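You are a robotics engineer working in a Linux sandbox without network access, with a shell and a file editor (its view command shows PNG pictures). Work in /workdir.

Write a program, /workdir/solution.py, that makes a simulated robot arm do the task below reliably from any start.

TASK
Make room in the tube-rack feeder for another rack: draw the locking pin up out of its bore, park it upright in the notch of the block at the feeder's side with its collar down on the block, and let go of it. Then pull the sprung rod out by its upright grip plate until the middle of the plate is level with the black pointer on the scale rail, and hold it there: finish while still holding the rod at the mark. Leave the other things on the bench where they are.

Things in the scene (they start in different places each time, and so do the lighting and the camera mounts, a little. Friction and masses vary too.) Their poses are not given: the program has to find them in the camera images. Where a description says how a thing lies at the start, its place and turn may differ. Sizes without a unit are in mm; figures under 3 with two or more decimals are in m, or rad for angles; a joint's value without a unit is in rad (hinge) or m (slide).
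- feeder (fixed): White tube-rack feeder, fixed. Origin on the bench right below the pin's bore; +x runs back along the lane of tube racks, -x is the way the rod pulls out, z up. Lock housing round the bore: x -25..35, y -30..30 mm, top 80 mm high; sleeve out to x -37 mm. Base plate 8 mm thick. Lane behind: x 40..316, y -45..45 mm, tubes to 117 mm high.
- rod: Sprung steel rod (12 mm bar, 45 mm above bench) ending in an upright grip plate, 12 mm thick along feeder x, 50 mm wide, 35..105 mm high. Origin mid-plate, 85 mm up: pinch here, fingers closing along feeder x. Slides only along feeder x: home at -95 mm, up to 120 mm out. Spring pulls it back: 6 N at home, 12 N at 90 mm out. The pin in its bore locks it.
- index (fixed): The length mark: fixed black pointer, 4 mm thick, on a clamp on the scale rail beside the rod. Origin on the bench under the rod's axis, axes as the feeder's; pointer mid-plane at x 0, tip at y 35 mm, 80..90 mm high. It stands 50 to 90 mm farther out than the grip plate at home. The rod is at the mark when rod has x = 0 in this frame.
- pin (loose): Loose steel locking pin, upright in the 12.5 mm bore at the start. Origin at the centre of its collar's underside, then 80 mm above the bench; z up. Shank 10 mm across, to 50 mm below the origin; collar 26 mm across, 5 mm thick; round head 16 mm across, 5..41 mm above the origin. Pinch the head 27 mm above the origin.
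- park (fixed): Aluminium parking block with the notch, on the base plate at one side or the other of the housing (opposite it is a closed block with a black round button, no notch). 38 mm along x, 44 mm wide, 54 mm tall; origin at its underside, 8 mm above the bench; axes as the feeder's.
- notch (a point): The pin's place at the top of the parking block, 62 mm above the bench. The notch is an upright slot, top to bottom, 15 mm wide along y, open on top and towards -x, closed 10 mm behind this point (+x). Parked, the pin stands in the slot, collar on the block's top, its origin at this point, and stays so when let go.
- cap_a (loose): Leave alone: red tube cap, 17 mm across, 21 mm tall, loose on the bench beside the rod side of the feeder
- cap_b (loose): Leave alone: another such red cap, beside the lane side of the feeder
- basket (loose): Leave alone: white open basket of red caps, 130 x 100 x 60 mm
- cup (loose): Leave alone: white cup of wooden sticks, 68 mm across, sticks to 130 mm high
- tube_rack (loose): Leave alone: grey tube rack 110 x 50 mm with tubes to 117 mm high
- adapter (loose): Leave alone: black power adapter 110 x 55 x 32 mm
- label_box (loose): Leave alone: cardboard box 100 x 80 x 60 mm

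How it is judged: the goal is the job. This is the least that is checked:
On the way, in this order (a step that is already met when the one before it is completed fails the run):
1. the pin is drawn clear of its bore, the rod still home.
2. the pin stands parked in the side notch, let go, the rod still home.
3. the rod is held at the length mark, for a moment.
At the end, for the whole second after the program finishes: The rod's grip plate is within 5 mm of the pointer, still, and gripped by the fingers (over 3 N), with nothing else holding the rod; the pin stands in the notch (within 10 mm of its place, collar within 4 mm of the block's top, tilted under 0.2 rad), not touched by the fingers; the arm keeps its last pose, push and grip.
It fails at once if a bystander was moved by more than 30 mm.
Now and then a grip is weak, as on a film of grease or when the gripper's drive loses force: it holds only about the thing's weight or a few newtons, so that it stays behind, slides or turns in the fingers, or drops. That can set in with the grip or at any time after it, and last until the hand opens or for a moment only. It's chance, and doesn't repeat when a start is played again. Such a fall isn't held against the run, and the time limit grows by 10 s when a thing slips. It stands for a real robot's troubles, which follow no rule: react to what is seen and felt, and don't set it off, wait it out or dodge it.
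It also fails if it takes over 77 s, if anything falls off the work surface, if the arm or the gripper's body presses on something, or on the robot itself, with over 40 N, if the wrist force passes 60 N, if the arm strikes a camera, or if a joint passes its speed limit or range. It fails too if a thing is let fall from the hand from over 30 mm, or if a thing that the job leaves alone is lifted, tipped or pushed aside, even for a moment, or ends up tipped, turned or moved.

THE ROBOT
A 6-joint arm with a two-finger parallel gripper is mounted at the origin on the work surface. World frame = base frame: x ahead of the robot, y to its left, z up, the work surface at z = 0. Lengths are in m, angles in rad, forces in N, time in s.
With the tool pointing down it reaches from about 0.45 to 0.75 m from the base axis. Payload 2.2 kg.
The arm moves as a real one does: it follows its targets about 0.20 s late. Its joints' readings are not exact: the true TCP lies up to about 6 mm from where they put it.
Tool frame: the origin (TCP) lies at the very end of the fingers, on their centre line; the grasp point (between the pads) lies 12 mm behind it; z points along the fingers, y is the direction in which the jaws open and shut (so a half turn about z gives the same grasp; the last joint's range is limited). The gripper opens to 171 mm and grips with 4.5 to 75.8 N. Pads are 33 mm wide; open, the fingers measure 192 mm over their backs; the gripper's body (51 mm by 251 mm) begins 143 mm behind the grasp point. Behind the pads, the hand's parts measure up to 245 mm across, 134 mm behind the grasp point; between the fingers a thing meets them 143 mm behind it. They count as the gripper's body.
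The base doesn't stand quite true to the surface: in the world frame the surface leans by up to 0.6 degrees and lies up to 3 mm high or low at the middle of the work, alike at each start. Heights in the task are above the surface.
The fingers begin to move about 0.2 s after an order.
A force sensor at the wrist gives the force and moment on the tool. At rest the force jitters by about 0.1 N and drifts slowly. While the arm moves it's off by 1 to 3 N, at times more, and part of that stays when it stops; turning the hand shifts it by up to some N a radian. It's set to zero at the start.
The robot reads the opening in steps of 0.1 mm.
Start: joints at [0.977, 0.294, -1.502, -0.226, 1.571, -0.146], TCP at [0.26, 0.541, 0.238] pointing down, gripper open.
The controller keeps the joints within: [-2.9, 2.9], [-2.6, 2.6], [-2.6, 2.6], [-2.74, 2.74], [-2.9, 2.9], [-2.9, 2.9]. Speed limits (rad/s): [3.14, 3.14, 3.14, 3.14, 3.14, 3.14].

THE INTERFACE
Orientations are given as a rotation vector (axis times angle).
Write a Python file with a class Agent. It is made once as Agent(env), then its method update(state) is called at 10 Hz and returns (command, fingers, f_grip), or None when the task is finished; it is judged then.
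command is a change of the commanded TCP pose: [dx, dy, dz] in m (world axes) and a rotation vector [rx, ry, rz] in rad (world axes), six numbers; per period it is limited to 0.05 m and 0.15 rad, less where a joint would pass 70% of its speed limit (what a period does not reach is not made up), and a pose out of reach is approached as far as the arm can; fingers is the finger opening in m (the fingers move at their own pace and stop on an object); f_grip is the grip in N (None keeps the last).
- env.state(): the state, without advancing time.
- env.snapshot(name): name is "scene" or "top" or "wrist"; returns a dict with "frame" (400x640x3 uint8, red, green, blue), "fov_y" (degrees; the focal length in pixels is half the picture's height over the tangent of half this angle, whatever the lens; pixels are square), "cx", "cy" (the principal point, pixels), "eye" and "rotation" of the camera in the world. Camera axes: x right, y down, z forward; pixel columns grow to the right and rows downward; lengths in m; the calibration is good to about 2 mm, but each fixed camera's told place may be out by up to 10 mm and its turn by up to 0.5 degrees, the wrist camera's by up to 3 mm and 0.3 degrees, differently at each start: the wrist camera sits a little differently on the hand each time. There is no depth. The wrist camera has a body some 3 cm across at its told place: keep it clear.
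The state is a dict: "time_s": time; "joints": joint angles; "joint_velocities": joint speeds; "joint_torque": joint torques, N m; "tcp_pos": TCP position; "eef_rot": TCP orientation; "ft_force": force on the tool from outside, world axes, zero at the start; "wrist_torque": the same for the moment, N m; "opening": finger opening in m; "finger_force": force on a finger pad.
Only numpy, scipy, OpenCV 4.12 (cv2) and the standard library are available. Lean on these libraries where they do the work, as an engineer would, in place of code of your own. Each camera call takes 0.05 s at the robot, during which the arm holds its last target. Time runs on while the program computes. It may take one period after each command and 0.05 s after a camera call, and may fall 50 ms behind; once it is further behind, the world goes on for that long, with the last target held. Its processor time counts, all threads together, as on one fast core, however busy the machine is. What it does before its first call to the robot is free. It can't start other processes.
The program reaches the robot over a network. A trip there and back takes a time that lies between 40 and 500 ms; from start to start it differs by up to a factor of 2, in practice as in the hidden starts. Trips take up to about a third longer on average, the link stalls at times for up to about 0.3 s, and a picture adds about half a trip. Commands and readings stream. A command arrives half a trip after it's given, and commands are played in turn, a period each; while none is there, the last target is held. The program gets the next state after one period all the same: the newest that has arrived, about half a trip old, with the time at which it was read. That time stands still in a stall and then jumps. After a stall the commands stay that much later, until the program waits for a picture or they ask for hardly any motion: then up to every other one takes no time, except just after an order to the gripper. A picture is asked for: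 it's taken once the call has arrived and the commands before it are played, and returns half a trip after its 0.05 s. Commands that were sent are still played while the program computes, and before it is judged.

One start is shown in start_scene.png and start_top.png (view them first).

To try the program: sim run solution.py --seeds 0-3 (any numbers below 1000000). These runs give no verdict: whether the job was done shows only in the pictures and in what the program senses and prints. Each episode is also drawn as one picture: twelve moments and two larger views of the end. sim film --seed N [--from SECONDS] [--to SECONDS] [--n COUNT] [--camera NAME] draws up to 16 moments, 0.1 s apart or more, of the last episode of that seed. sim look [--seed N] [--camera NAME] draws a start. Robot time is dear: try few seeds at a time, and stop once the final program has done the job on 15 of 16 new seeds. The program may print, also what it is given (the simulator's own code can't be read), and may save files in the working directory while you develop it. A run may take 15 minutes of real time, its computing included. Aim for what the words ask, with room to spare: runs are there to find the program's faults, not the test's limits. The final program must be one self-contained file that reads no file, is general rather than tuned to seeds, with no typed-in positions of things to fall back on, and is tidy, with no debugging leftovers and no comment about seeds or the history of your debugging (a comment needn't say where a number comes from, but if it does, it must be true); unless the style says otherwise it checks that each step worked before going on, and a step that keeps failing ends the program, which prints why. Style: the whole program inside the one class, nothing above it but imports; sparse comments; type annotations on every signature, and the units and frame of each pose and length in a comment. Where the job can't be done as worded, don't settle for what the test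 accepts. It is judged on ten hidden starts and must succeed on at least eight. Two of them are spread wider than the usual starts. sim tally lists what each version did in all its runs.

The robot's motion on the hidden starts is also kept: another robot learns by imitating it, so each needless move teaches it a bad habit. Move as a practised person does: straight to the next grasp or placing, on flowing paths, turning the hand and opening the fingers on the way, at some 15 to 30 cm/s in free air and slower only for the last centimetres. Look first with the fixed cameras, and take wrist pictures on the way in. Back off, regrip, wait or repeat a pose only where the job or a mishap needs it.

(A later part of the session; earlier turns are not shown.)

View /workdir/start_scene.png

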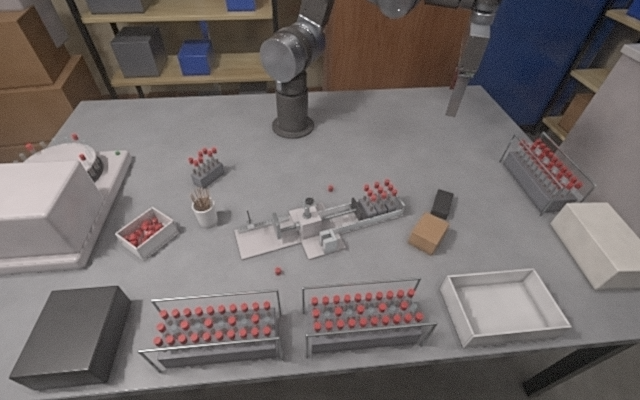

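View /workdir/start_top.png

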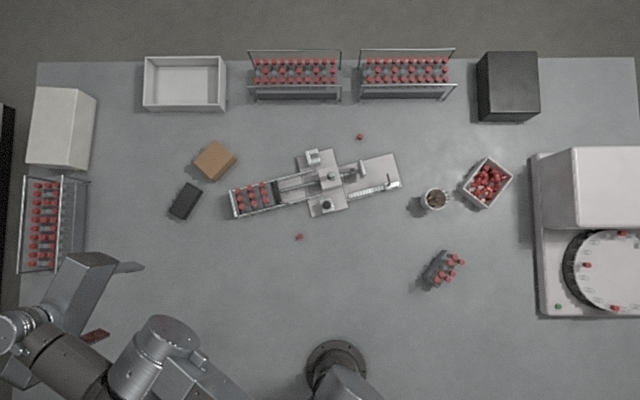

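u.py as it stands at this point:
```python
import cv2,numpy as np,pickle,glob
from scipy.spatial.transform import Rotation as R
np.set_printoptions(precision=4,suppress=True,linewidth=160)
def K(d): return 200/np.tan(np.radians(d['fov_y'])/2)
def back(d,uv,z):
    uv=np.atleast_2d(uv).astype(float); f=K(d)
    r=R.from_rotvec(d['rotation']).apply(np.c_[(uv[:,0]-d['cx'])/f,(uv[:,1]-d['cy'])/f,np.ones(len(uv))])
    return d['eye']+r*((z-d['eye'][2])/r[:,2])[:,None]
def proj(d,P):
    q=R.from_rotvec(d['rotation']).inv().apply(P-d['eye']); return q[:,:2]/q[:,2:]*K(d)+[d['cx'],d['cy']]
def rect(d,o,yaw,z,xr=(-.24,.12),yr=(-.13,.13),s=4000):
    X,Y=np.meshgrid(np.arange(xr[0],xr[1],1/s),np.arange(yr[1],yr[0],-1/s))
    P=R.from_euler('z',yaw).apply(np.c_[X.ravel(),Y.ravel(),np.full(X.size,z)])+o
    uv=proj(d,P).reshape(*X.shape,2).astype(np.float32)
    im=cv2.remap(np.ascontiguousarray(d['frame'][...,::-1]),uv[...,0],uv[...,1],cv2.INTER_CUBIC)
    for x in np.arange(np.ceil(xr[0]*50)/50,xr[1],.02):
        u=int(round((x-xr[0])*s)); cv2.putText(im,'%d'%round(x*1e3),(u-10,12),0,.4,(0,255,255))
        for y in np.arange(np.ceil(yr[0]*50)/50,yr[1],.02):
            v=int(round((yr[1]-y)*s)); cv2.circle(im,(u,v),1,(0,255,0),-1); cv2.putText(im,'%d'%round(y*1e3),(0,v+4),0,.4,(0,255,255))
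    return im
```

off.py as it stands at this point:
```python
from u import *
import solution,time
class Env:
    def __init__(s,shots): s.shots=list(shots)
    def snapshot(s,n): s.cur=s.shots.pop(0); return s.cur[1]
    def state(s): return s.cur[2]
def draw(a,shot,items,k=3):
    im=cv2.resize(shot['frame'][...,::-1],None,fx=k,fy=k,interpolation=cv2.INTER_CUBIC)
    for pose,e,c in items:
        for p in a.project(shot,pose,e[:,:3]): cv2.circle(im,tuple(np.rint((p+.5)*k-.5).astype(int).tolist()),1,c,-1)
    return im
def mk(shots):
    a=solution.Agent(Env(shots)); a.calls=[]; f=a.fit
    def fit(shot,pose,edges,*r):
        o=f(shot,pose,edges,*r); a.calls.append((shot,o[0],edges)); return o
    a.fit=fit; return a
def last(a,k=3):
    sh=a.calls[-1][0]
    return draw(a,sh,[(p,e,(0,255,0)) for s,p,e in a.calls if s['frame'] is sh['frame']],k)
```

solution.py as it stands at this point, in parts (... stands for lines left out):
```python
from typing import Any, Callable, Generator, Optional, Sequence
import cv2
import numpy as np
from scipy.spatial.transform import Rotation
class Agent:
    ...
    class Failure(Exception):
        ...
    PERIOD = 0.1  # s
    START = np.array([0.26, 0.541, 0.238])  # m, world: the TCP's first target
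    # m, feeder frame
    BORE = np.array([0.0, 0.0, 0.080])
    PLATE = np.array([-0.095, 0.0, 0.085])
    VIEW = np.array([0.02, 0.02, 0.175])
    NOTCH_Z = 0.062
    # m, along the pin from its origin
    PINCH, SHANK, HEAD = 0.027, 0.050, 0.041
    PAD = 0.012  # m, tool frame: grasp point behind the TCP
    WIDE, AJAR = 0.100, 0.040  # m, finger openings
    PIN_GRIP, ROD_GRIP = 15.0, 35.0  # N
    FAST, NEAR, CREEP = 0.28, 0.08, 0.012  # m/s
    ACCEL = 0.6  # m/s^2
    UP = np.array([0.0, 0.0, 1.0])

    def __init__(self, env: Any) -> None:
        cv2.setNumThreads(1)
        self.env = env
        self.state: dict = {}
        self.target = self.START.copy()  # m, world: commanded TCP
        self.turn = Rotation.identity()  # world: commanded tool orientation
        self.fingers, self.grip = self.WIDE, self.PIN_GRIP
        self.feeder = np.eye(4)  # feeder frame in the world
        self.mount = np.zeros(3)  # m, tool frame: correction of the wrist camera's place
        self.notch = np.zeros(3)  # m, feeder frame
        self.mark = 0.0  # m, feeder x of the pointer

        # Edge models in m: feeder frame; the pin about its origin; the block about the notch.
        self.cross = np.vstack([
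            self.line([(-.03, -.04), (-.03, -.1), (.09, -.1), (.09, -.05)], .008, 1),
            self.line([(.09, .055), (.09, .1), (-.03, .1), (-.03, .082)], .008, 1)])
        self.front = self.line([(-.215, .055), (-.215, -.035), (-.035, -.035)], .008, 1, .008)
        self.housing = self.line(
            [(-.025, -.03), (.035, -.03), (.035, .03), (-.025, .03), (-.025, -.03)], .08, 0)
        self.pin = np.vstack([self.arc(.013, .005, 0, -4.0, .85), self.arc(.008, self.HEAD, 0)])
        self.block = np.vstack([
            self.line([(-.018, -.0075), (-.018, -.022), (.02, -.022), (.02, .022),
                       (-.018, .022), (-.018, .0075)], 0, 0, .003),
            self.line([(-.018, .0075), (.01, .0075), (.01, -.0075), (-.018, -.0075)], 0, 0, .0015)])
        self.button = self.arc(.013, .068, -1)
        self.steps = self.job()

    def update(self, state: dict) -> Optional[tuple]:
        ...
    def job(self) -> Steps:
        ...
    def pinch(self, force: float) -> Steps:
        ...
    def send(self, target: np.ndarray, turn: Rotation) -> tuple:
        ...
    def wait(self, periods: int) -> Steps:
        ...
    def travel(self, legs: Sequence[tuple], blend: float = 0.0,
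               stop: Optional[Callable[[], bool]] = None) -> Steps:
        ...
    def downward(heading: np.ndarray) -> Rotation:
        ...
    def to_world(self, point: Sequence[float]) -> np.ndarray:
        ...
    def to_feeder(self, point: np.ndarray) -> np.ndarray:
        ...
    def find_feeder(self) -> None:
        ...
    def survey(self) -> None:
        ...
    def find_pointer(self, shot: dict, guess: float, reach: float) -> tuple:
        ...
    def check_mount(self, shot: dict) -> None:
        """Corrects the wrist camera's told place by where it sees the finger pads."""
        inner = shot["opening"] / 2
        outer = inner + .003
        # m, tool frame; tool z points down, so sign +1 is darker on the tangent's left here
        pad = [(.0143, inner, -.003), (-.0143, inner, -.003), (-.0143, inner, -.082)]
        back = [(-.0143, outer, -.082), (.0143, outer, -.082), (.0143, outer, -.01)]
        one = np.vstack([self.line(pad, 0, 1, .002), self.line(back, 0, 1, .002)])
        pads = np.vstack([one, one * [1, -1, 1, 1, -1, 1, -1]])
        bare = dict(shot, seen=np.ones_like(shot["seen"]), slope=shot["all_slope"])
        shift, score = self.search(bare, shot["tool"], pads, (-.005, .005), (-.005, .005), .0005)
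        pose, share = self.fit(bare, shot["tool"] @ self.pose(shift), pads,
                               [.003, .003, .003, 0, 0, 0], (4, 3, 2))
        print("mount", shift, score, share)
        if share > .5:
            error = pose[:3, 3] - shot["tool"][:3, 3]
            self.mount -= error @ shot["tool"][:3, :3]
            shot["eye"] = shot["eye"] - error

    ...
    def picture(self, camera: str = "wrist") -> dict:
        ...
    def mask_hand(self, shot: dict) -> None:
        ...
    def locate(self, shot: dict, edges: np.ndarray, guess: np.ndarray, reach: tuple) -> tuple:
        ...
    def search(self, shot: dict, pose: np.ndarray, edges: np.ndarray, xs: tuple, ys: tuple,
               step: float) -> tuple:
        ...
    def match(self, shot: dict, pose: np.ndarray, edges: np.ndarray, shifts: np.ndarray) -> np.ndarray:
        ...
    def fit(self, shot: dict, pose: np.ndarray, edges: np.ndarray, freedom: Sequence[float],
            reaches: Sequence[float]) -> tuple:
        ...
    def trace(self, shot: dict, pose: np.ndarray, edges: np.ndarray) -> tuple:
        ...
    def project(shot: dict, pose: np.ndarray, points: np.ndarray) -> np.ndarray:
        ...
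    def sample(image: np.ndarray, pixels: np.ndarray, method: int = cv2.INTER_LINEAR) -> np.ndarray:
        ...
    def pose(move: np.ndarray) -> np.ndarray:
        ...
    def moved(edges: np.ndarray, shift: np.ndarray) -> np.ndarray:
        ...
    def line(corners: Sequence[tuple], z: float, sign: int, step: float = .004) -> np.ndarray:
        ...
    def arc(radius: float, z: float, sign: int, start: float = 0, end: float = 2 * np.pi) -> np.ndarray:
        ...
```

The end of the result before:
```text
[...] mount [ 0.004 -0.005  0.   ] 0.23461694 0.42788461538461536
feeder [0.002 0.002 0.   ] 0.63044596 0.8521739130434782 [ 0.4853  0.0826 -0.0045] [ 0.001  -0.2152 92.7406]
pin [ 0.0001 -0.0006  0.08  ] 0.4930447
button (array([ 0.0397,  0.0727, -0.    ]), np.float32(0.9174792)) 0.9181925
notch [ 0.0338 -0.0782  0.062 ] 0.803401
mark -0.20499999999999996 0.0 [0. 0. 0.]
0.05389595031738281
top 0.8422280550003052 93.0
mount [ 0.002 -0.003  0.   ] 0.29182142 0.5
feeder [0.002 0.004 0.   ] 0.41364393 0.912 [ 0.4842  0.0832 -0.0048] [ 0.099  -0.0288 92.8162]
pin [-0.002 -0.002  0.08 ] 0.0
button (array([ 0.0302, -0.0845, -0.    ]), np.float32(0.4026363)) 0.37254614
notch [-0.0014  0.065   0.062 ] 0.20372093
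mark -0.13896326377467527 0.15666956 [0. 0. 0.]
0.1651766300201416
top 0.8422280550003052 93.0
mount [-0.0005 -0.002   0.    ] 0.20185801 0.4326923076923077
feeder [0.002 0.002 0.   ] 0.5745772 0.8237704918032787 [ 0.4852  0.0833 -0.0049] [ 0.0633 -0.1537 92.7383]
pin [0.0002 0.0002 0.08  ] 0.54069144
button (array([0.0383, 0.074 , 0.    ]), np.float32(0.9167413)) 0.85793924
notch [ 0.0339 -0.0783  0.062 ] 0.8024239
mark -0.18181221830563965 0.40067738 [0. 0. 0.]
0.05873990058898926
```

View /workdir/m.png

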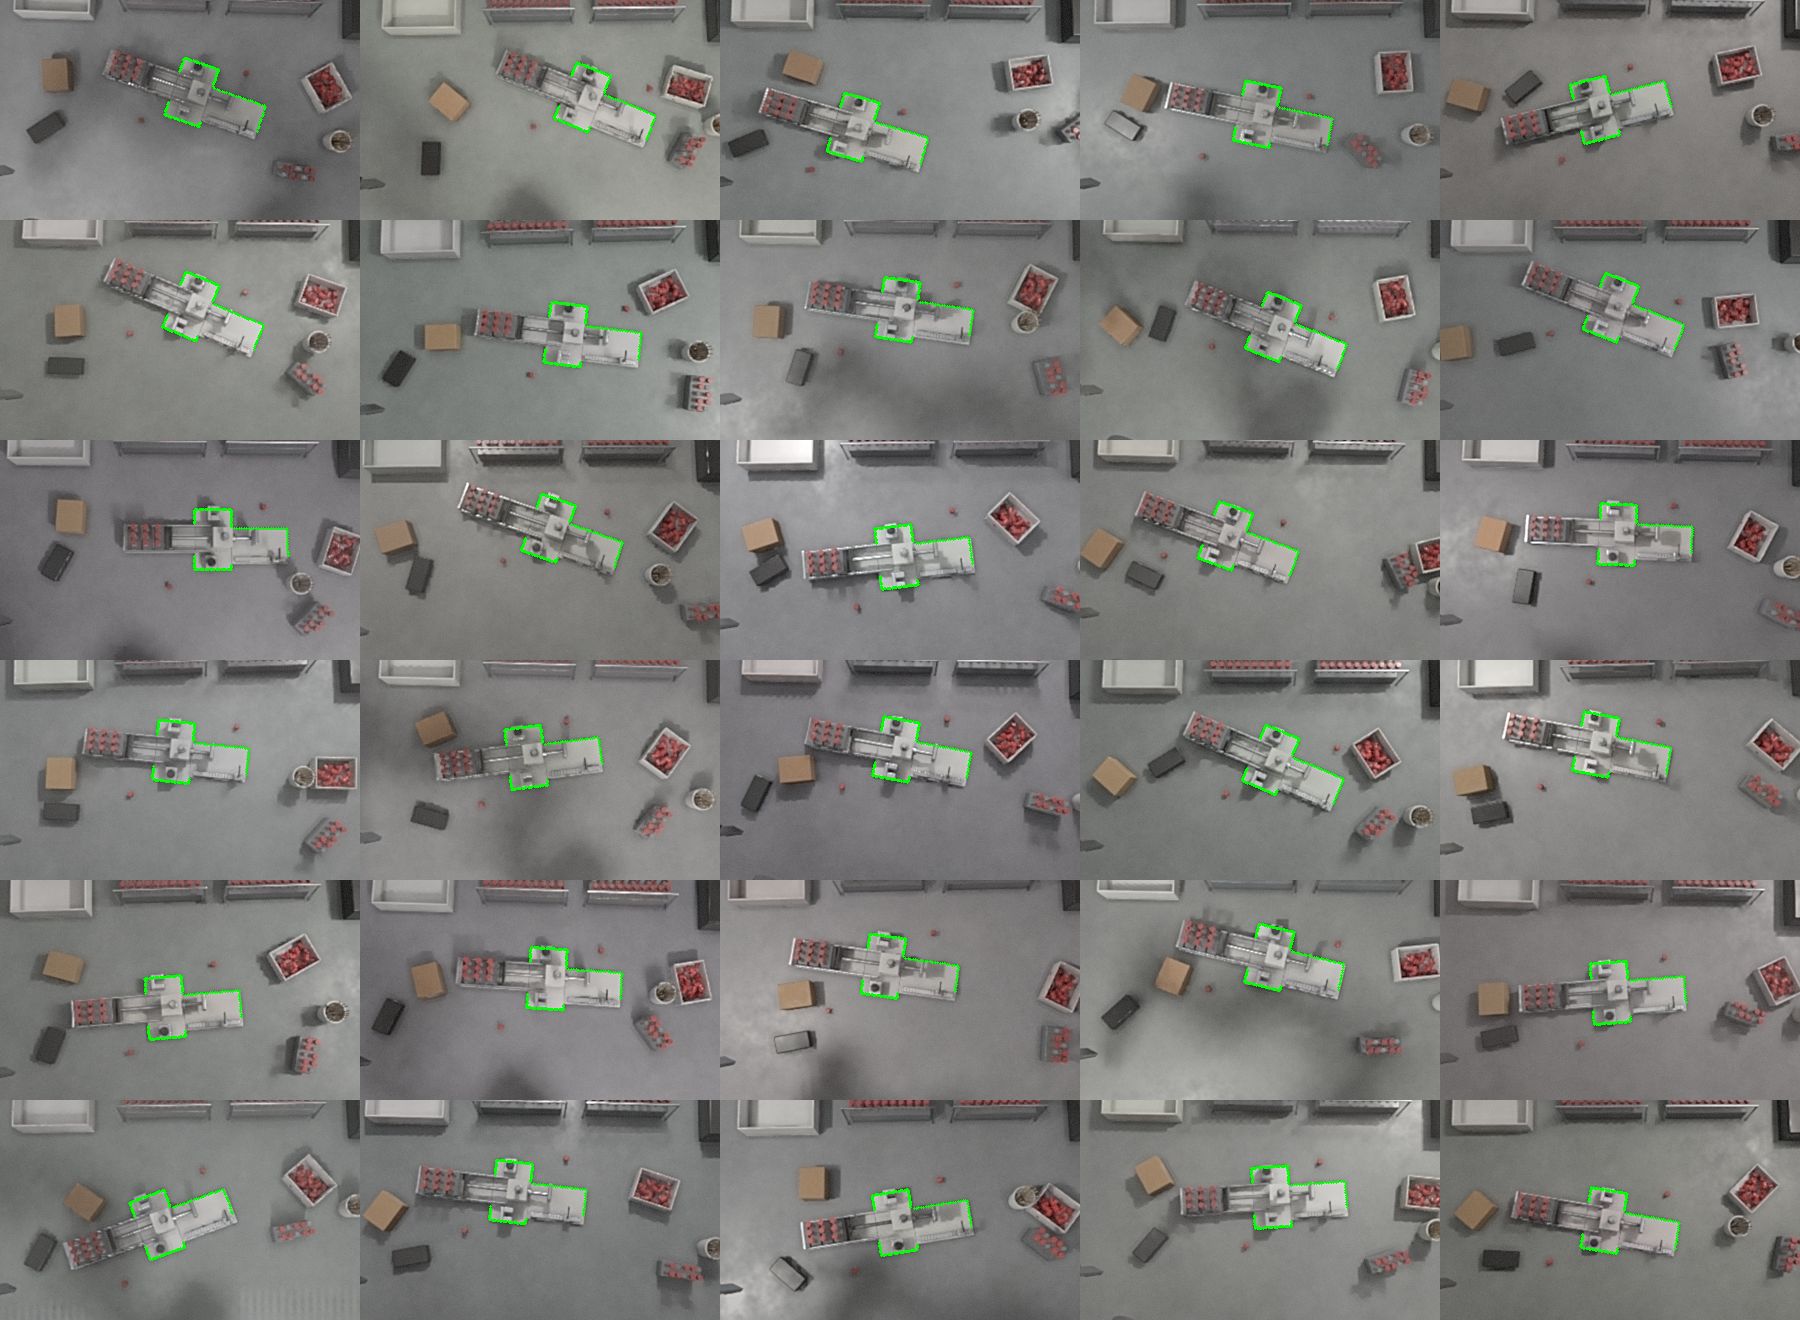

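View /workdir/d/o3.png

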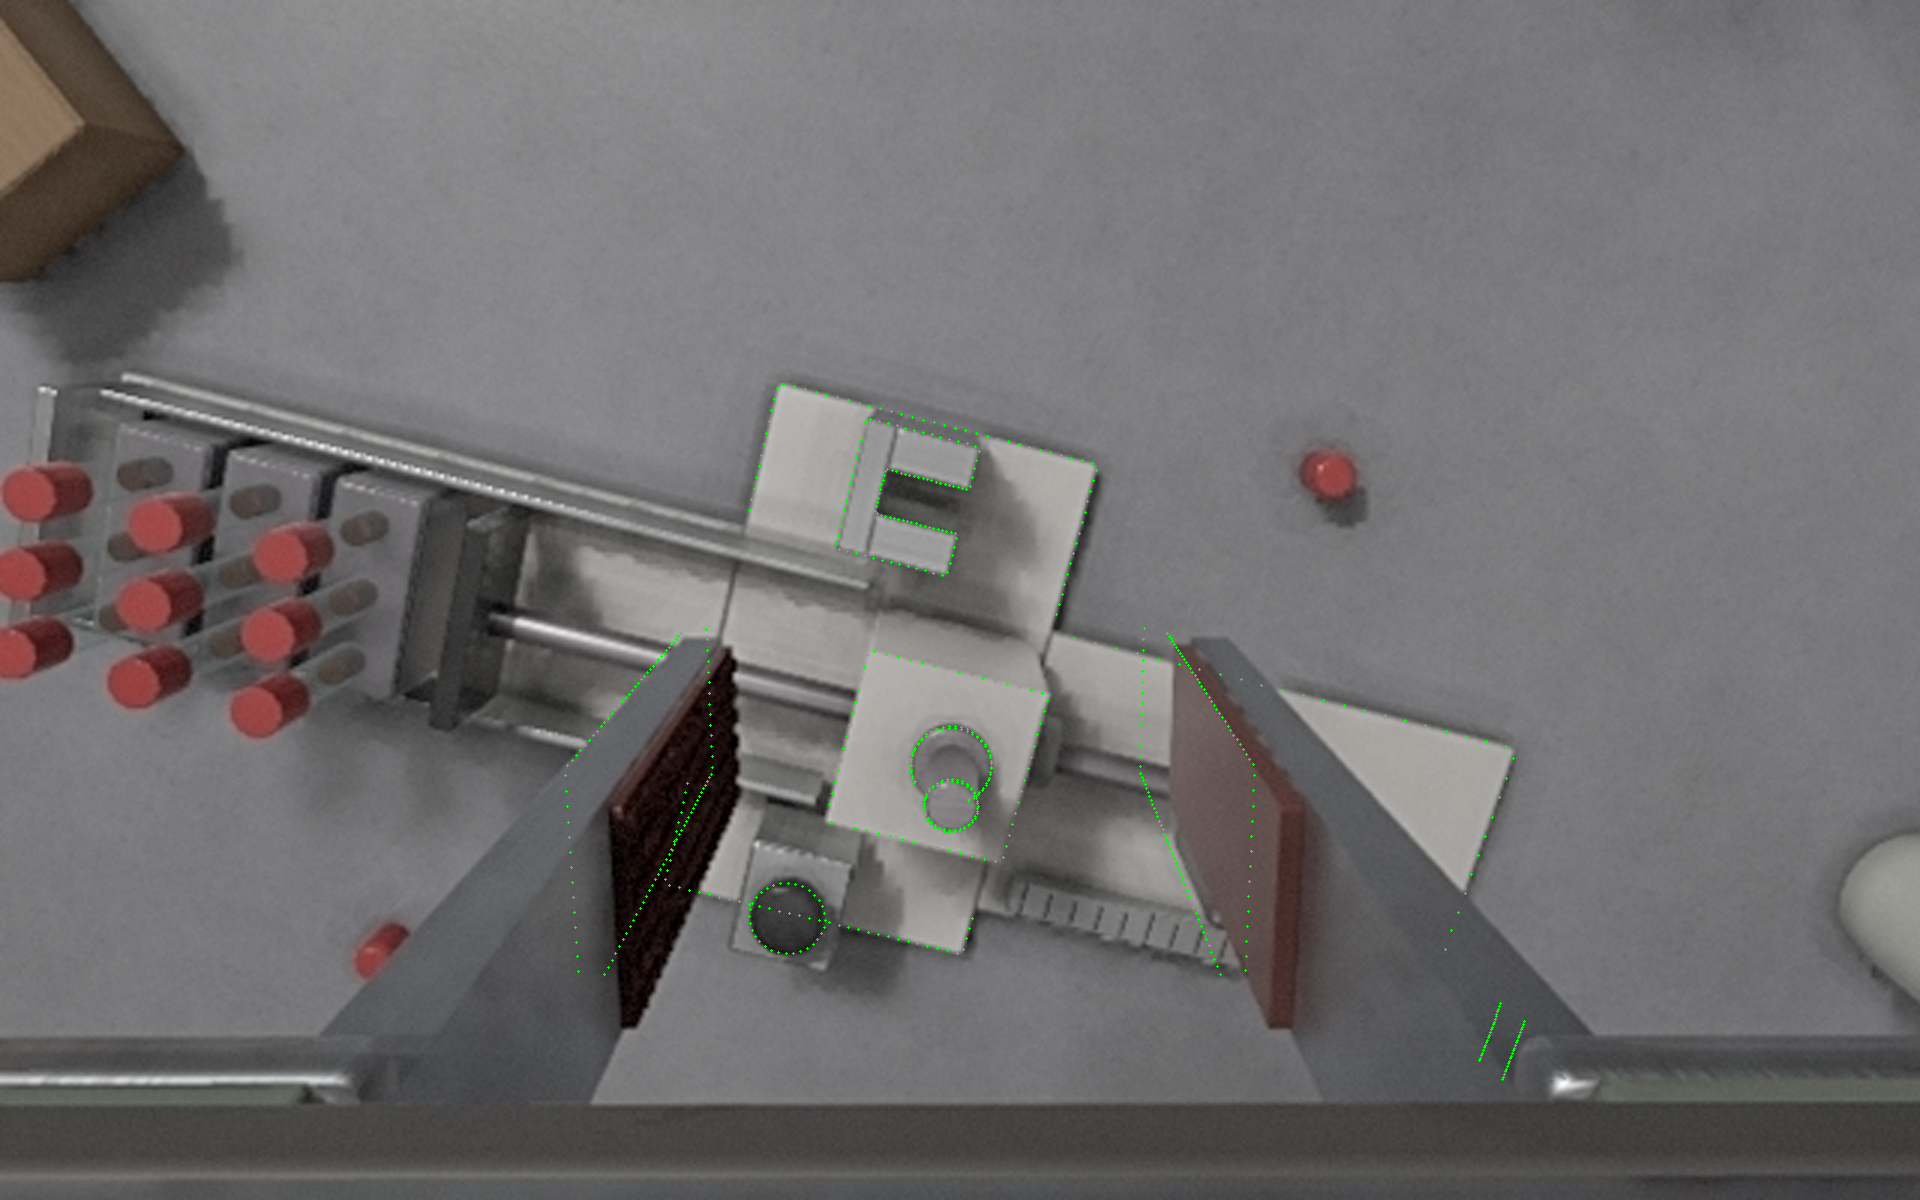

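```bash
cd /workdir; python3 - <<'E'
s=open('solution.py').read()
s=s.replace("self.line(pad, 0, 1, .002), self.line(back, 0, 1, .002)","self.line(pad, 0, -1, .002), self.line(back, 0, -1, .002)").replace("# m, tool frame; tool z points down, so sign +1 is darker on the tangent's left here","# m, tool frame")
open('solution.py','w').write(s)
E
cat > logtail.py <<'E'

import pickle as _p, time as _t
class _Env:
    def __init__(s,e): s.e=e; s.shots=[]
    def state(s): return s.e.state()
    def snapshot(s,n):
        d=s.e.snapshot(n); s.shots.append((n,d,s.e.state())); return d
_A=Agent
class Agent(_A):
    def __init__(s,env):
        s._e=_Env(env); s._log=[]; s._name='/workdir/d/r_%d.pkl'%(_t.time()*1000); super().__init__(s._e)
    def update(s,st):
        t=_t.process_time(); o=None
        try:
            o=super().update(st)
        finally:
            s._log.append((st,s.target.copy(),s.fingers,s.grip,s.feeder.copy(),_t.process_time()-t))
            if o is None or st['time_s']>70: _p.dump((s._e.shots,s._log),open(s._name,'wb')); print(s._name)
        return o
E
cat > dev.sh <<'E'
cat solution.py $2 logtail.py > dev.py; sim run dev.py --seeds $1
E
cat > lg.py <<'E'
from u import *
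import sys
S,L=pickle.load(open(sys.argv[1] if len(sys.argv[1])>4 else sorted(glob.glob('d/r_*'))[int(sys.argv[1])],'rb'))
t0,t1=(float(sys.argv[2]),float(sys.argv[3])) if len(sys.argv)>2 else (0,99)
for st,tg,fi,gr,F,dt in L:
    if not t0<=st['time_s']<=t1: continue
    f=lambda p:((p-F[:3,3])@F[:3,:3]*1000).round(1)
    print('%.2f'%st['time_s'],f(tg),f(st['tcp_pos']),'o %.0f %.1f ff %.1f'%(fi*1e3,st['opening']*1e3,st['finger_force']),(st['ft_force']@F[:3,:3]).round(1),'%.0fms'%(dt*1e3) if dt>.03 else '')
E
python3 -c "
from off import *
S,L,C=pickle.load(open(sorted(glob.glob('d/ex_*'))[0],'rb'))
for i in (2,3,4,5,7):
    a=mk([S[i]]); a.check_mount(a.picture()); print(a.mount); cv2.imwrite(f'd/o{i}.png',last(a))
"; sh dev.sh 1; python3 lg.py -1 2 99
```

```text
mount [-0.0005  0.      0.    ] 0.78394973 0.9326923076923077
[ 0.0008 -0.0005  0.001 ]
mount [-0.0005  0.001   0.    ] 0.7124096 0.6057692307692307
[-0.0008 -0.0006  0.0004]
mount [0.    0.001 0.   ] 0.7688065 0.5769230769230769
[-0.0007 -0.0009  0.0013]
mount [0.    0.001 0.   ] 0.808848 0.6394230769230769
[-0.001  -0.0008  0.0009]
mount [0.    0.001 0.   ] 0.7953217 0.8269230769230769
[-0.0001 -0.0006  0.0001]
seed 1: ran (18.03 s, 0.28 s of it while the program computed)
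  peaks (forces smoothed over 0.04 s; joint_speed as a share of its limit): {'wrist_N': 31.55, 'joint_speed': 0.19}
  printed:
    top 0.8495949506759644 108.0
    mount [ 0.001 -0.005  0.   ] 0.26935875 0.3125
    feeder [-0.016  0.002  0.   ] 0.58791214 0.7992277992277992 [ 0.54354984  0.12283052 -0.0059191 ] [  0.24810632  -0.12324163 109.58931292]
    pin [-0.0007549   0.00025384  0.08      ] 0.4095224
    button (array([ 3.19756460e-02, -7.71073118e-02, -7.05887558e-19]), np.float32(0.9041978)) 0.8345498
    notch [0.03624368 0.07885645 0.062     ] 0.7192208
    mark -0.17366415966872417 0.91395754 [0. 0. 0.]
    /workdir/d/r_1799218018478.pkl
seed 1 drawn, picture: /workdir/pics/film_2_1.png
1 run
2.08 [ 88.2  36.9 184.5] [228.3  70.9 205.9] o 100 100.0 ff 0.0 [ 0.2 -0.5 -0.1] 
2.17 [ 63.9  30.9 181.1] [204.4  64.9 202.6] o 100 100.0 ff 0.0 [ 0.8 -0.5 -1.2] 
2.25 [ 44.8  26.1 178.5] [182.5  59.6 199.8] o 100 100.0 ff 0.0 [ 0.  -1.1 -1.4] 
2.37 [ 31.1  22.7 176.6] [152.   51.6 196.4] o 100 100.0 ff 0.0 [0.6 0.1 1. ] 
2.48 [ 25.6  21.4 175.8] [123.7  44.7 192.3] o 100 100.0 ff 0.0 [ 0.1  1.4 -0.7] 
2.58 [ 20.  20. 175.] [ 97.9  39.1 187.9] o 100 100.0 ff 0.0 [ 1.6  0.6 -0.9] 
2.63 [ 36.1  17.4 178.8] [101.3  34.  191. ] o 40 100.0 ff 0.0 [-0.2  0.9  0.5] 70ms
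3.24 [ 31.3  15.2 173. ] [ 38.9  18.8 181.6] o 40 100.0 ff 0.0 [ 0.5  1.4 -0.3] 
3.34 [ 23.2  11.4 163.4] [ 38.4  18.6 181.5] o 40 100.0 ff 0.0 [ 0.5  1.8 -0.2] 
3.43 [ 11.8   6.1 149.9] [ 38.2  18.5 181.4] o 40 100.0 ff 0.0 [0.5 1.7 0.1] 
3.54 [  2.5   1.8 134.1] [ 37.4  17.9 181. ] o 40 100.0 ff 0.0 [ 0.8  2.1 -0.3] 
3.62 [ -0.5   0.4 120.9] [ 35.9  16.8 179.9] o 40 97.2 ff 0.0 [ 0.6  1.5 -0.3] 
3.73 [ -0.8   0.3 112.1] [ 30.7  13.7 174.8] o 40 84.2 ff 0.0 [0.9 0.9 0.5] 
3.84 [ -0.8   0.3 104.6] [ 24.5  11.8 165.6] o 40 70.6 ff 0.0 [ 1.8  2.1 -0.4] 
3.94 [-0.8  0.3 97.6] [ 15.8   7.2 155.7] o 40 57.9 ff 0.0 [ 0.2  2.9 -1.6] 
4.03 [-0.8  0.3 95. ] [  8.6   4.2 144.2] o 40 47.3 ff 0.0 [ 0.7  2.4 -0.5] 
4.12 [-0.8  0.3 95. ] [  3.    2.6 129.7] o 0 40.9 ff 0.0 [-0.5  1.5 -0.3] 
4.22 [-0.8  0.3 95. ] [  0.4   1.7 118.4] o 0 40.1 ff 0.0 [-0.6  1.5 -1.1] 
4.33 [-0.8  0.3 95. ] [ -0.7   0.9 109.8] o 0 40.0 ff 0.0 [ 0.   1.3 -0.1] 
4.43 [-0.8  0.3 95. ] [ -0.9   0.9 102.1] o 0 40.0 ff 0.0 [-0.1  1.8 -0.2] 
4.53 [-0.8  0.3 95. ] [-0.8  1.  97.8] o 0 40.0 ff 0.0 [ 0.1  1.4 -0.5] 
4.63 [-0.8  0.3 95. ] [-1.   0.4 96.7] o 0 39.1 ff 0.0 [ 0.1  1.2 -0.1] 
4.73 [-0.8  0.3 95. ] [-1.1  0.  96.6] o 0 29.3 ff 0.0 [0.3 1.6 0.2] 
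4.83 [-0.8  0.3 95. ] [-1.1  0.1 96.3] o 0 17.9 ff 0.0 [ 0.4  1.5 -0. ] 
4.92 [-0.8  0.3 95. ] [-1.1  0.  96.2] o 0 15.6 ff 15.0 [0.4 1.9 1.1] 
5.03 [-0.8  0.3 95. ] [-1.1 -0.1 96.2] o 0 15.6 ff 15.0 [0.3 2.1 2.2] 
5.14 [-0.8  0.3 95. ] [-1.1 -0.1 96.2] o 0 15.6 ff 15.0 [0.3 2.2 3.3] 
5.22 [-0.8  0.3 95. ] [-1.1 -0.1 96.2] o 0 15.6 ff 15.0 [0.4 2.3 4. ] 
5.34 [-0.8  0.3 97.9] [-1.1 -0.1 96.2] o 0 15.6 ff 15.0 [0.5 2.5 5. ] 
5.88 [ -0.8   0.3 106.5] [-1.1 -0.2 96.2] o 0 15.6 ff 15.0 [0.5 2.7 5.7] 
5.98 [ -0.8   0.3 118.2] [-1.1 -0.2 96.2] o 0 15.6 ff 15.0 [0.5 2.7 5.8] 
6.08 [ -0.8   0.3 130. ] [-1.1 -0.1 96.2] o 0 15.6 ff 15.0 [0.5 2.7 5.8] 
6.20 [ -0.8   0.3 141.7] [-1.1 -0.1 96.2] o 0 15.6 ff 15.0 [0.2 0.8 4.6] 
6.29 [ -0.7   0.3 153.5] [-0.6  1.9 96.4] o 0 15.6 ff 15.0 [-0.8 -1.5 -2.1] 
6.39 [  0.9   3.9 163.5] [ -0.6   2.1 102.4] o 0 15.6 ff 15.0 [ 0.2 -0.6 -1.6] 
6.48 [  5.5  13.6 167. ] [ -0.6   1.8 111.6] o 0 15.6 ff 15.0 [-0.5  1.1 -1.9] 
6.58 [ 12.9  29.2 167. ] [ -0.5   1.6 121.8] o 0 15.6 ff 15.0 [ 1.   2.  -0.4] 
6.67 [ 22.1  48.8 167. ] [ -0.5   1.6 132.2] o 0 15.6 ff 15.0 [-0.1  2.2 -0.3] 
6.80 [ 29.5  64.5 167. ] [ -0.3   2.  147.6] o 0 15.6 ff 15.0 [ 0.9  1.6 -2.1] 
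6.90 [ 34.2  74.6 164.1] [  1.    4.7 157.8] o 0 15.6 ff 15.0 [-0.3  1.1 -1.1] 
6.96 [ 36.2  78.7 154.7] [  2.6   7.8 162.5] o 0 15.6 ff 15.0 [1.  1.4 0.5] 
7.03 [ 36.2  78.9 143.5] [  6.2  15.4 165.8] o 0 15.6 ff 15.0 [-0.2  0.2  0.1] 
7.17 [ 36.2  78.9 134.9] [ 16.8  38.1 167. ] o 0 15.6 ff 15.0 [ 1.6  2.5 -1.6] 
7.28 [ 36.2  78.9 132. ] [ 24.9  54.6 168. ] o 0 15.6 ff 15.0 [-1.   2.5 -0.9] 
7.38 [ 36.2  78.9 129.2] [ 30.5  65.9 166.8] o 0 15.6 ff 15.0 [0.6 3.3 0.5] 
7.92 [ 36.2  78.9 121.9] [ 36.   78.8 134.3] o 0 15.6 ff 15.0 [-0.   1.7 -0.5] 
8.04 [ 36.2  78.9 114.2] [ 36.1  78.7 133.6] o 0 15.6 ff 15.0 [ 0.2  1.7 -0.6] 
8.13 [ 36.2  78.9 106.5] [ 36.1  78.8 133.2] o 0 15.6 ff 15.0 [ 0.1  1.5 -0.5] 
8.23 [36.2 78.9 98.8] [ 36.1  78.5 132.6] o 0 15.6 ff 15.0 [ 0.5  1.6 -0.4] 
8.33 [36.2 78.9 91.1] [ 36.   78.2 129.8] o 0 15.6 ff 15.0 [0.1 1.8 0.3] 
8.42 [36.2 78.9 83.8] [ 36.2  79.  125.1] o 0 15.6 ff 15.0 [ 0.4  1.7 -0. ] 
8.52 [36.2 78.9 81. ] [ 36.1  78.8 119.3] o 0 15.6 ff 15.0 [ 0.5  2.  -0.3] 
8.64 [36.2 78.9 81. ] [ 36.1  79.  110.3] o 0 15.6 ff 15.0 [ 0.6  2.  -0.6] 
8.74 [36.2 78.9 81. ] [ 36.2  79.  102.7] o 0 15.6 ff 15.0 [-0.2  1.7 -1.3] 
8.84 [36.2 78.9 81. ] [36.2 79.  95.1] o 0 15.6 ff 15.0 [-0.6  1.7 -0.3] 
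8.94 [36.2 78.9 80.1] [36.2 79.5 87.9] o 0 15.6 ff 15.0 [ 0.6  2.2 -2. ] 
9.03 [36.2 78.9 79.1] [36.3 79.8 83.7] o 0 15.6 ff 15.0 [-0.1  1.8 -1.8] 
9.12 [36.2 78.9 78. ] [36.2 79.3 82.4] o 0 15.6 ff 15.0 [ 0.3  1.7 -0.7] 
9.24 [36.2 78.9 77. ] [36.1 78.7 82.4] o 0 15.6 ff 15.0 [ 0.2  1.4 -0.4] 
9.34 [36.2 78.9 75.9] [36.1 78.6 82.1] o 0 15.6 ff 15.0 [ 0.1  1.7 -0.5] 
9.43 [36.2 78.9 74.9] [36.1 78.7 81.4] o 0 15.6 ff 15.0 [ 0.3  1.6 -0.4] 
9.48 [36.2 78.9 73.8] [36.1 78.8 80.9] o 0 15.6 ff 15.0 [ 0.3  1.6 -0.7] 
9.63 [36.2 78.9 73. ] [36.1 79.  79.2] o 0 15.6 ff 15.0 [ 0.3  1.7 -0.5] 
9.74 [36.2 78.9 73. ] [36.2 79.  78. ] o 0 15.6 ff 15.0 [0.3 1.9 1.4] 
9.84 [36.2 78.9 73. ] [35.9 77.9 78. ] o 0 15.6 ff 15.0 [0.3 2.7 5.5] 
9.93 [36.2 78.9 73. ] [35.7 76.9 77.9] o 0 15.6 ff 15.0 [0.8 3.5 9.7] 
10.04 [36.2 78.9 73. ] [35.4 75.8 77.9] o 0 15.6 ff 15.0 [ 0.5  3.9 14.1] 
10.12 [36.2 78.9 73. ] [35.2 75.2 77.9] o 0 15.6 ff 15.0 [ 1.3  7.4 19.8] 
10.20 [36.2 78.9 73. ] [35.2 75.  77.8] o 0 15.6 ff 15.0 [ 1.7  8.9 22.3] 
10.31 [36.2 78.9 73. ] [35.2 74.8 77.7] o 40 15.6 ff 15.0 [ 1.7  9.9 23.8] 
10.43 [36.2 78.9 73. ] [35.2 74.8 77.7] o 40 15.6 ff 15.0 [ 2.1 10.9 24.6] 
10.50 [36.2 78.9 73. ] [35.2 74.8 77.7] o 40 15.6 ff 15.0 [ 2.  10.9 24.6] 
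10.60 [36.2 78.9 73. ] [35.2 74.8 77.7] o 40 15.6 ff 15.0 [ 2.  11.  24.8] 
10.74 [36.2 78.9 75.7] [35.2 74.8 77.7] o 40 15.6 ff 15.0 [ 2.  11.  24.8] 
11.26 [36.2 78.9 83.8] [36.2 79.3 73.2] o 40 40.0 ff 0.0 [ 0.1  1.4 -0.1] 
11.38 [36.2 78.9 96.9] [36.2 79.4 73.1] o 40 40.0 ff 0.0 [ 0.1  1.4 -0.1] 
11.45 [ 36.2  78.8 111.2] [36.3 79.4 73.1] o 40 40.0 ff 0.0 [ 0.1  1.4 -0. ] 
11.57 [ 33.3  77.1 125. ] [36.7 80.8 72.8] o 40 40.0 ff 0.0 [ 0.3  1.9 -0.9] 
11.65 [ 25.3  72.3 132.9] [36.7 81.1 75. ] o 40 40.0 ff 0.0 [-0.4  2.1 -0.9] 
11.78 [ 11.3  63.9 135. ] [36.5 80.3 85. ] o 40 40.0 ff 0.0 [ 0.3  1.5 -0.7] 
11.87 [ -7.5  52.6 135. ] [36.4 79.8 95.7] o 40 40.0 ff 0.0 [0.6 2.5 0.5] 
11.97 [-30.   39.1 135. ] [ 35.6  78.6 110.2] o 40 40.0 ff 0.0 [-1.5  2.2  0.6] 
12.07 [-52.3  25.7 135. ] [ 31.8  75.5 122.7] o 40 40.0 ff 0.0 [ 1.2  0.9 -0.7] 
12.18 [-70.7  14.6 135. ] [ 23.6  70.2 130.8] o 40 40.0 ff 0.0 [1.7 2.3 0.8] 
12.27 [-84.1   6.5 132.9] [ 11.9  63.  134.8] o 40 40.0 ff 0.0 [2.1 1.5 0. ] 
12.35 [-92.1   1.8 124.9] [ -2.1  54.8 135.8] o 40 40.0 ff 0.0 [ 0.5  1.  -0.7] 
12.41 [-94.9   0.1 112.5] [-13.4  48.1 136. ] o 40 40.0 ff 0.0 [0.3 2.5 1.5] 
12.54 [-95.    0.  102.6] [-41.   31.8 135.9] o 40 40.0 ff 0.0 [0.3 2.1 1.3] 
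12.61 [-95.   -0.   93.1] [-54.   24.1 135.6] o 40 40.0 ff 0.0 [0.  1.2 0.4] 
12.77 [-95.   -0.   83.6] [-78.2   9.8 132.1] o 40 40.0 ff 0.0 [-1.2  2.3  2. ] 
12.87 [-95.   -0.   75.7] [-87.1   4.8 124.5] o 40 40.0 ff 0.0 [-0.9  0.4  0.2] 
12.97 [-95.  -0.  73.] [-91.6   2.6 113.2] o 40 40.0 ff 0.0 [-0.1  1.3  0.4] 
13.07 [-95.  -0.  73.] [-93.6   0.7 105.1] o 0 40.0 ff 0.0 [0.2 1.3 0.6] 
13.18 [-95.  -0.  73.] [-94.2   0.3  94.8] o 0 40.0 ff 0.0 [1.3 1.1 0.9] 
13.25 [-95.  -0.  73.] [-94.4   0.3  87.8] o 0 40.0 ff 0.0 [0.9 0.2 0.3] 
13.33 [-95.  -0.  73.] [-94.5   0.6  80.9] o 0 40.0 ff 0.0 [ 0.3  0.8 -0.7] 
13.46 [-95.  -0.  73.] [-94.7   0.7  75.5] o 0 40.0 ff 0.0 [-0.   1.8 -0.2] 
13.53 [-95.  -0.  73.] [-95.    0.2  74.9] o 0 38.5 ff 0.0 [0.4 1.5 0. ] 
13.66 [-95.  -0.  73.] [-95.2  -0.2  74.6] o 0 25.2 ff 0.0 [0.2 1.3 0.2] 
13.77 [-95.  -0.  73.] [-95.6  -0.1  74.3] o 0 12.0 ff 26.8 [-8.3  0.7 -3.2] 
13.85 [-95.  -0.  73.] [-95.5  -0.1  74.2] o 0 12.0 ff 35.0 [-0.2  3.   2.4] 
13.97 [-95.  -0.  73.] [-95.5  -0.1  74.2] o 0 12.0 ff 35.0 [0.4 4.9 5.5] 
14.07 [-95.  -0.  73.] [-95.5  -0.1  74.2] o 0 12.0 ff 35.0 [0.8 5.7 6.6] 
14.14 [-95.  -0.  73.] [-95.5  -0.1  74.2] o 0 12.0 ff 35.0 [1.  5.8 6.7] 
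14.25 [-97.8  -0.   73. ] [-95.5  -0.1  74.2] o 0 12.0 ff 35.0 [1.  5.8 6.7] 
14.37 [-105.7   -0.    73. ] [-95.5  -0.1  74.2] o 0 12.0 ff 35.0 [1.  5.7 6.6] 
14.46 [-115.3   -0.    73. ] [-95.5  -0.1  74.2] o 0 12.0 ff 35.0 [1.  5.8 6.5] 
14.57 [-124.8   -0.    73. ] [-95.5  -0.1  74.2] o 0 12.0 ff 35.0 [1.  5.7 6.6] 
14.68 [-134.3   -0.    73. ] [-95.5  -0.1  74.2] o 0 12.0 ff 35.0 [ 3.1  7.9 10.1] 
14.78 [-143.9   -0.    73. ] [-96.6  -0.1  74.1] o 0 12.0 ff 35.0 [ 7.5 12.8 16.1] 
14.82 [-153.4   -0.    73. ] [-98.6  -0.1  74.2] o 0 12.0 ff 35.0 [ 7.4 12.7 15.6] 
14.97 [-162.9   -0.    73. ] [-110.4   -0.    74.1] o 0 12.0 ff 35.0 [ 7.7 15.1 18.3] 
15.06 [-170.9   -0.    73. ] [-117.8    0.1   74.1] o 0 12.0 ff 35.0 [ 9.1 15.8 19.4] 
15.14 [-173.7   -0.    73. ] [-125.5    0.1   74. ] o 0 11.9 ff 35.0 [ 8.5 17.2 20.3] 
15.27 [-173.7   -0.    73. ] [-137.3    0.2   74. ] o 0 11.9 ff 35.0 [10.9 18.  21. ] 
15.36 [-173.7   -0.    73. ] [-145.9    0.2   74. ] o 0 11.9 ff 35.0 [ 9.5 18.7 22. ] 
15.44 [-173.7   -0.    73. ] [-153.8    0.3   73.9] o 0 11.9 ff 35.0 [10.4 19.7 23.2] 
15.53 [-173.7   -0.    73. ] [-161.7    0.3   73.9] o 0 11.9 ff 35.0 [11.4 19.9 22.9] 
15.63 [-173.7   -0.    73. ] [-167.6    0.4   73.9] o 0 11.9 ff 35.0 [11.  20.4 22.9] 
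16.12 [-173.7   -0.    73. ] [-171.9    0.4   73.9] o 0 11.9 ff 35.0 [11.9 20.2 22.8] 
16.26 [-173.7   -0.    73. ] [-171.9    0.4   73.8] o 0 11.9 ff 35.0 [11.9 20.1 22.9] 
16.38 [-173.7   -0.    73. ] [-172.     0.4   73.9] o 0 11.9 ff 35.0 [11.9 20.1 22.9] 
16.48 [-173.7   -0.    73. ] [-172.     0.4   73.8] o 0 11.9 ff 35.0 [11.8 20.2 23. ]
```

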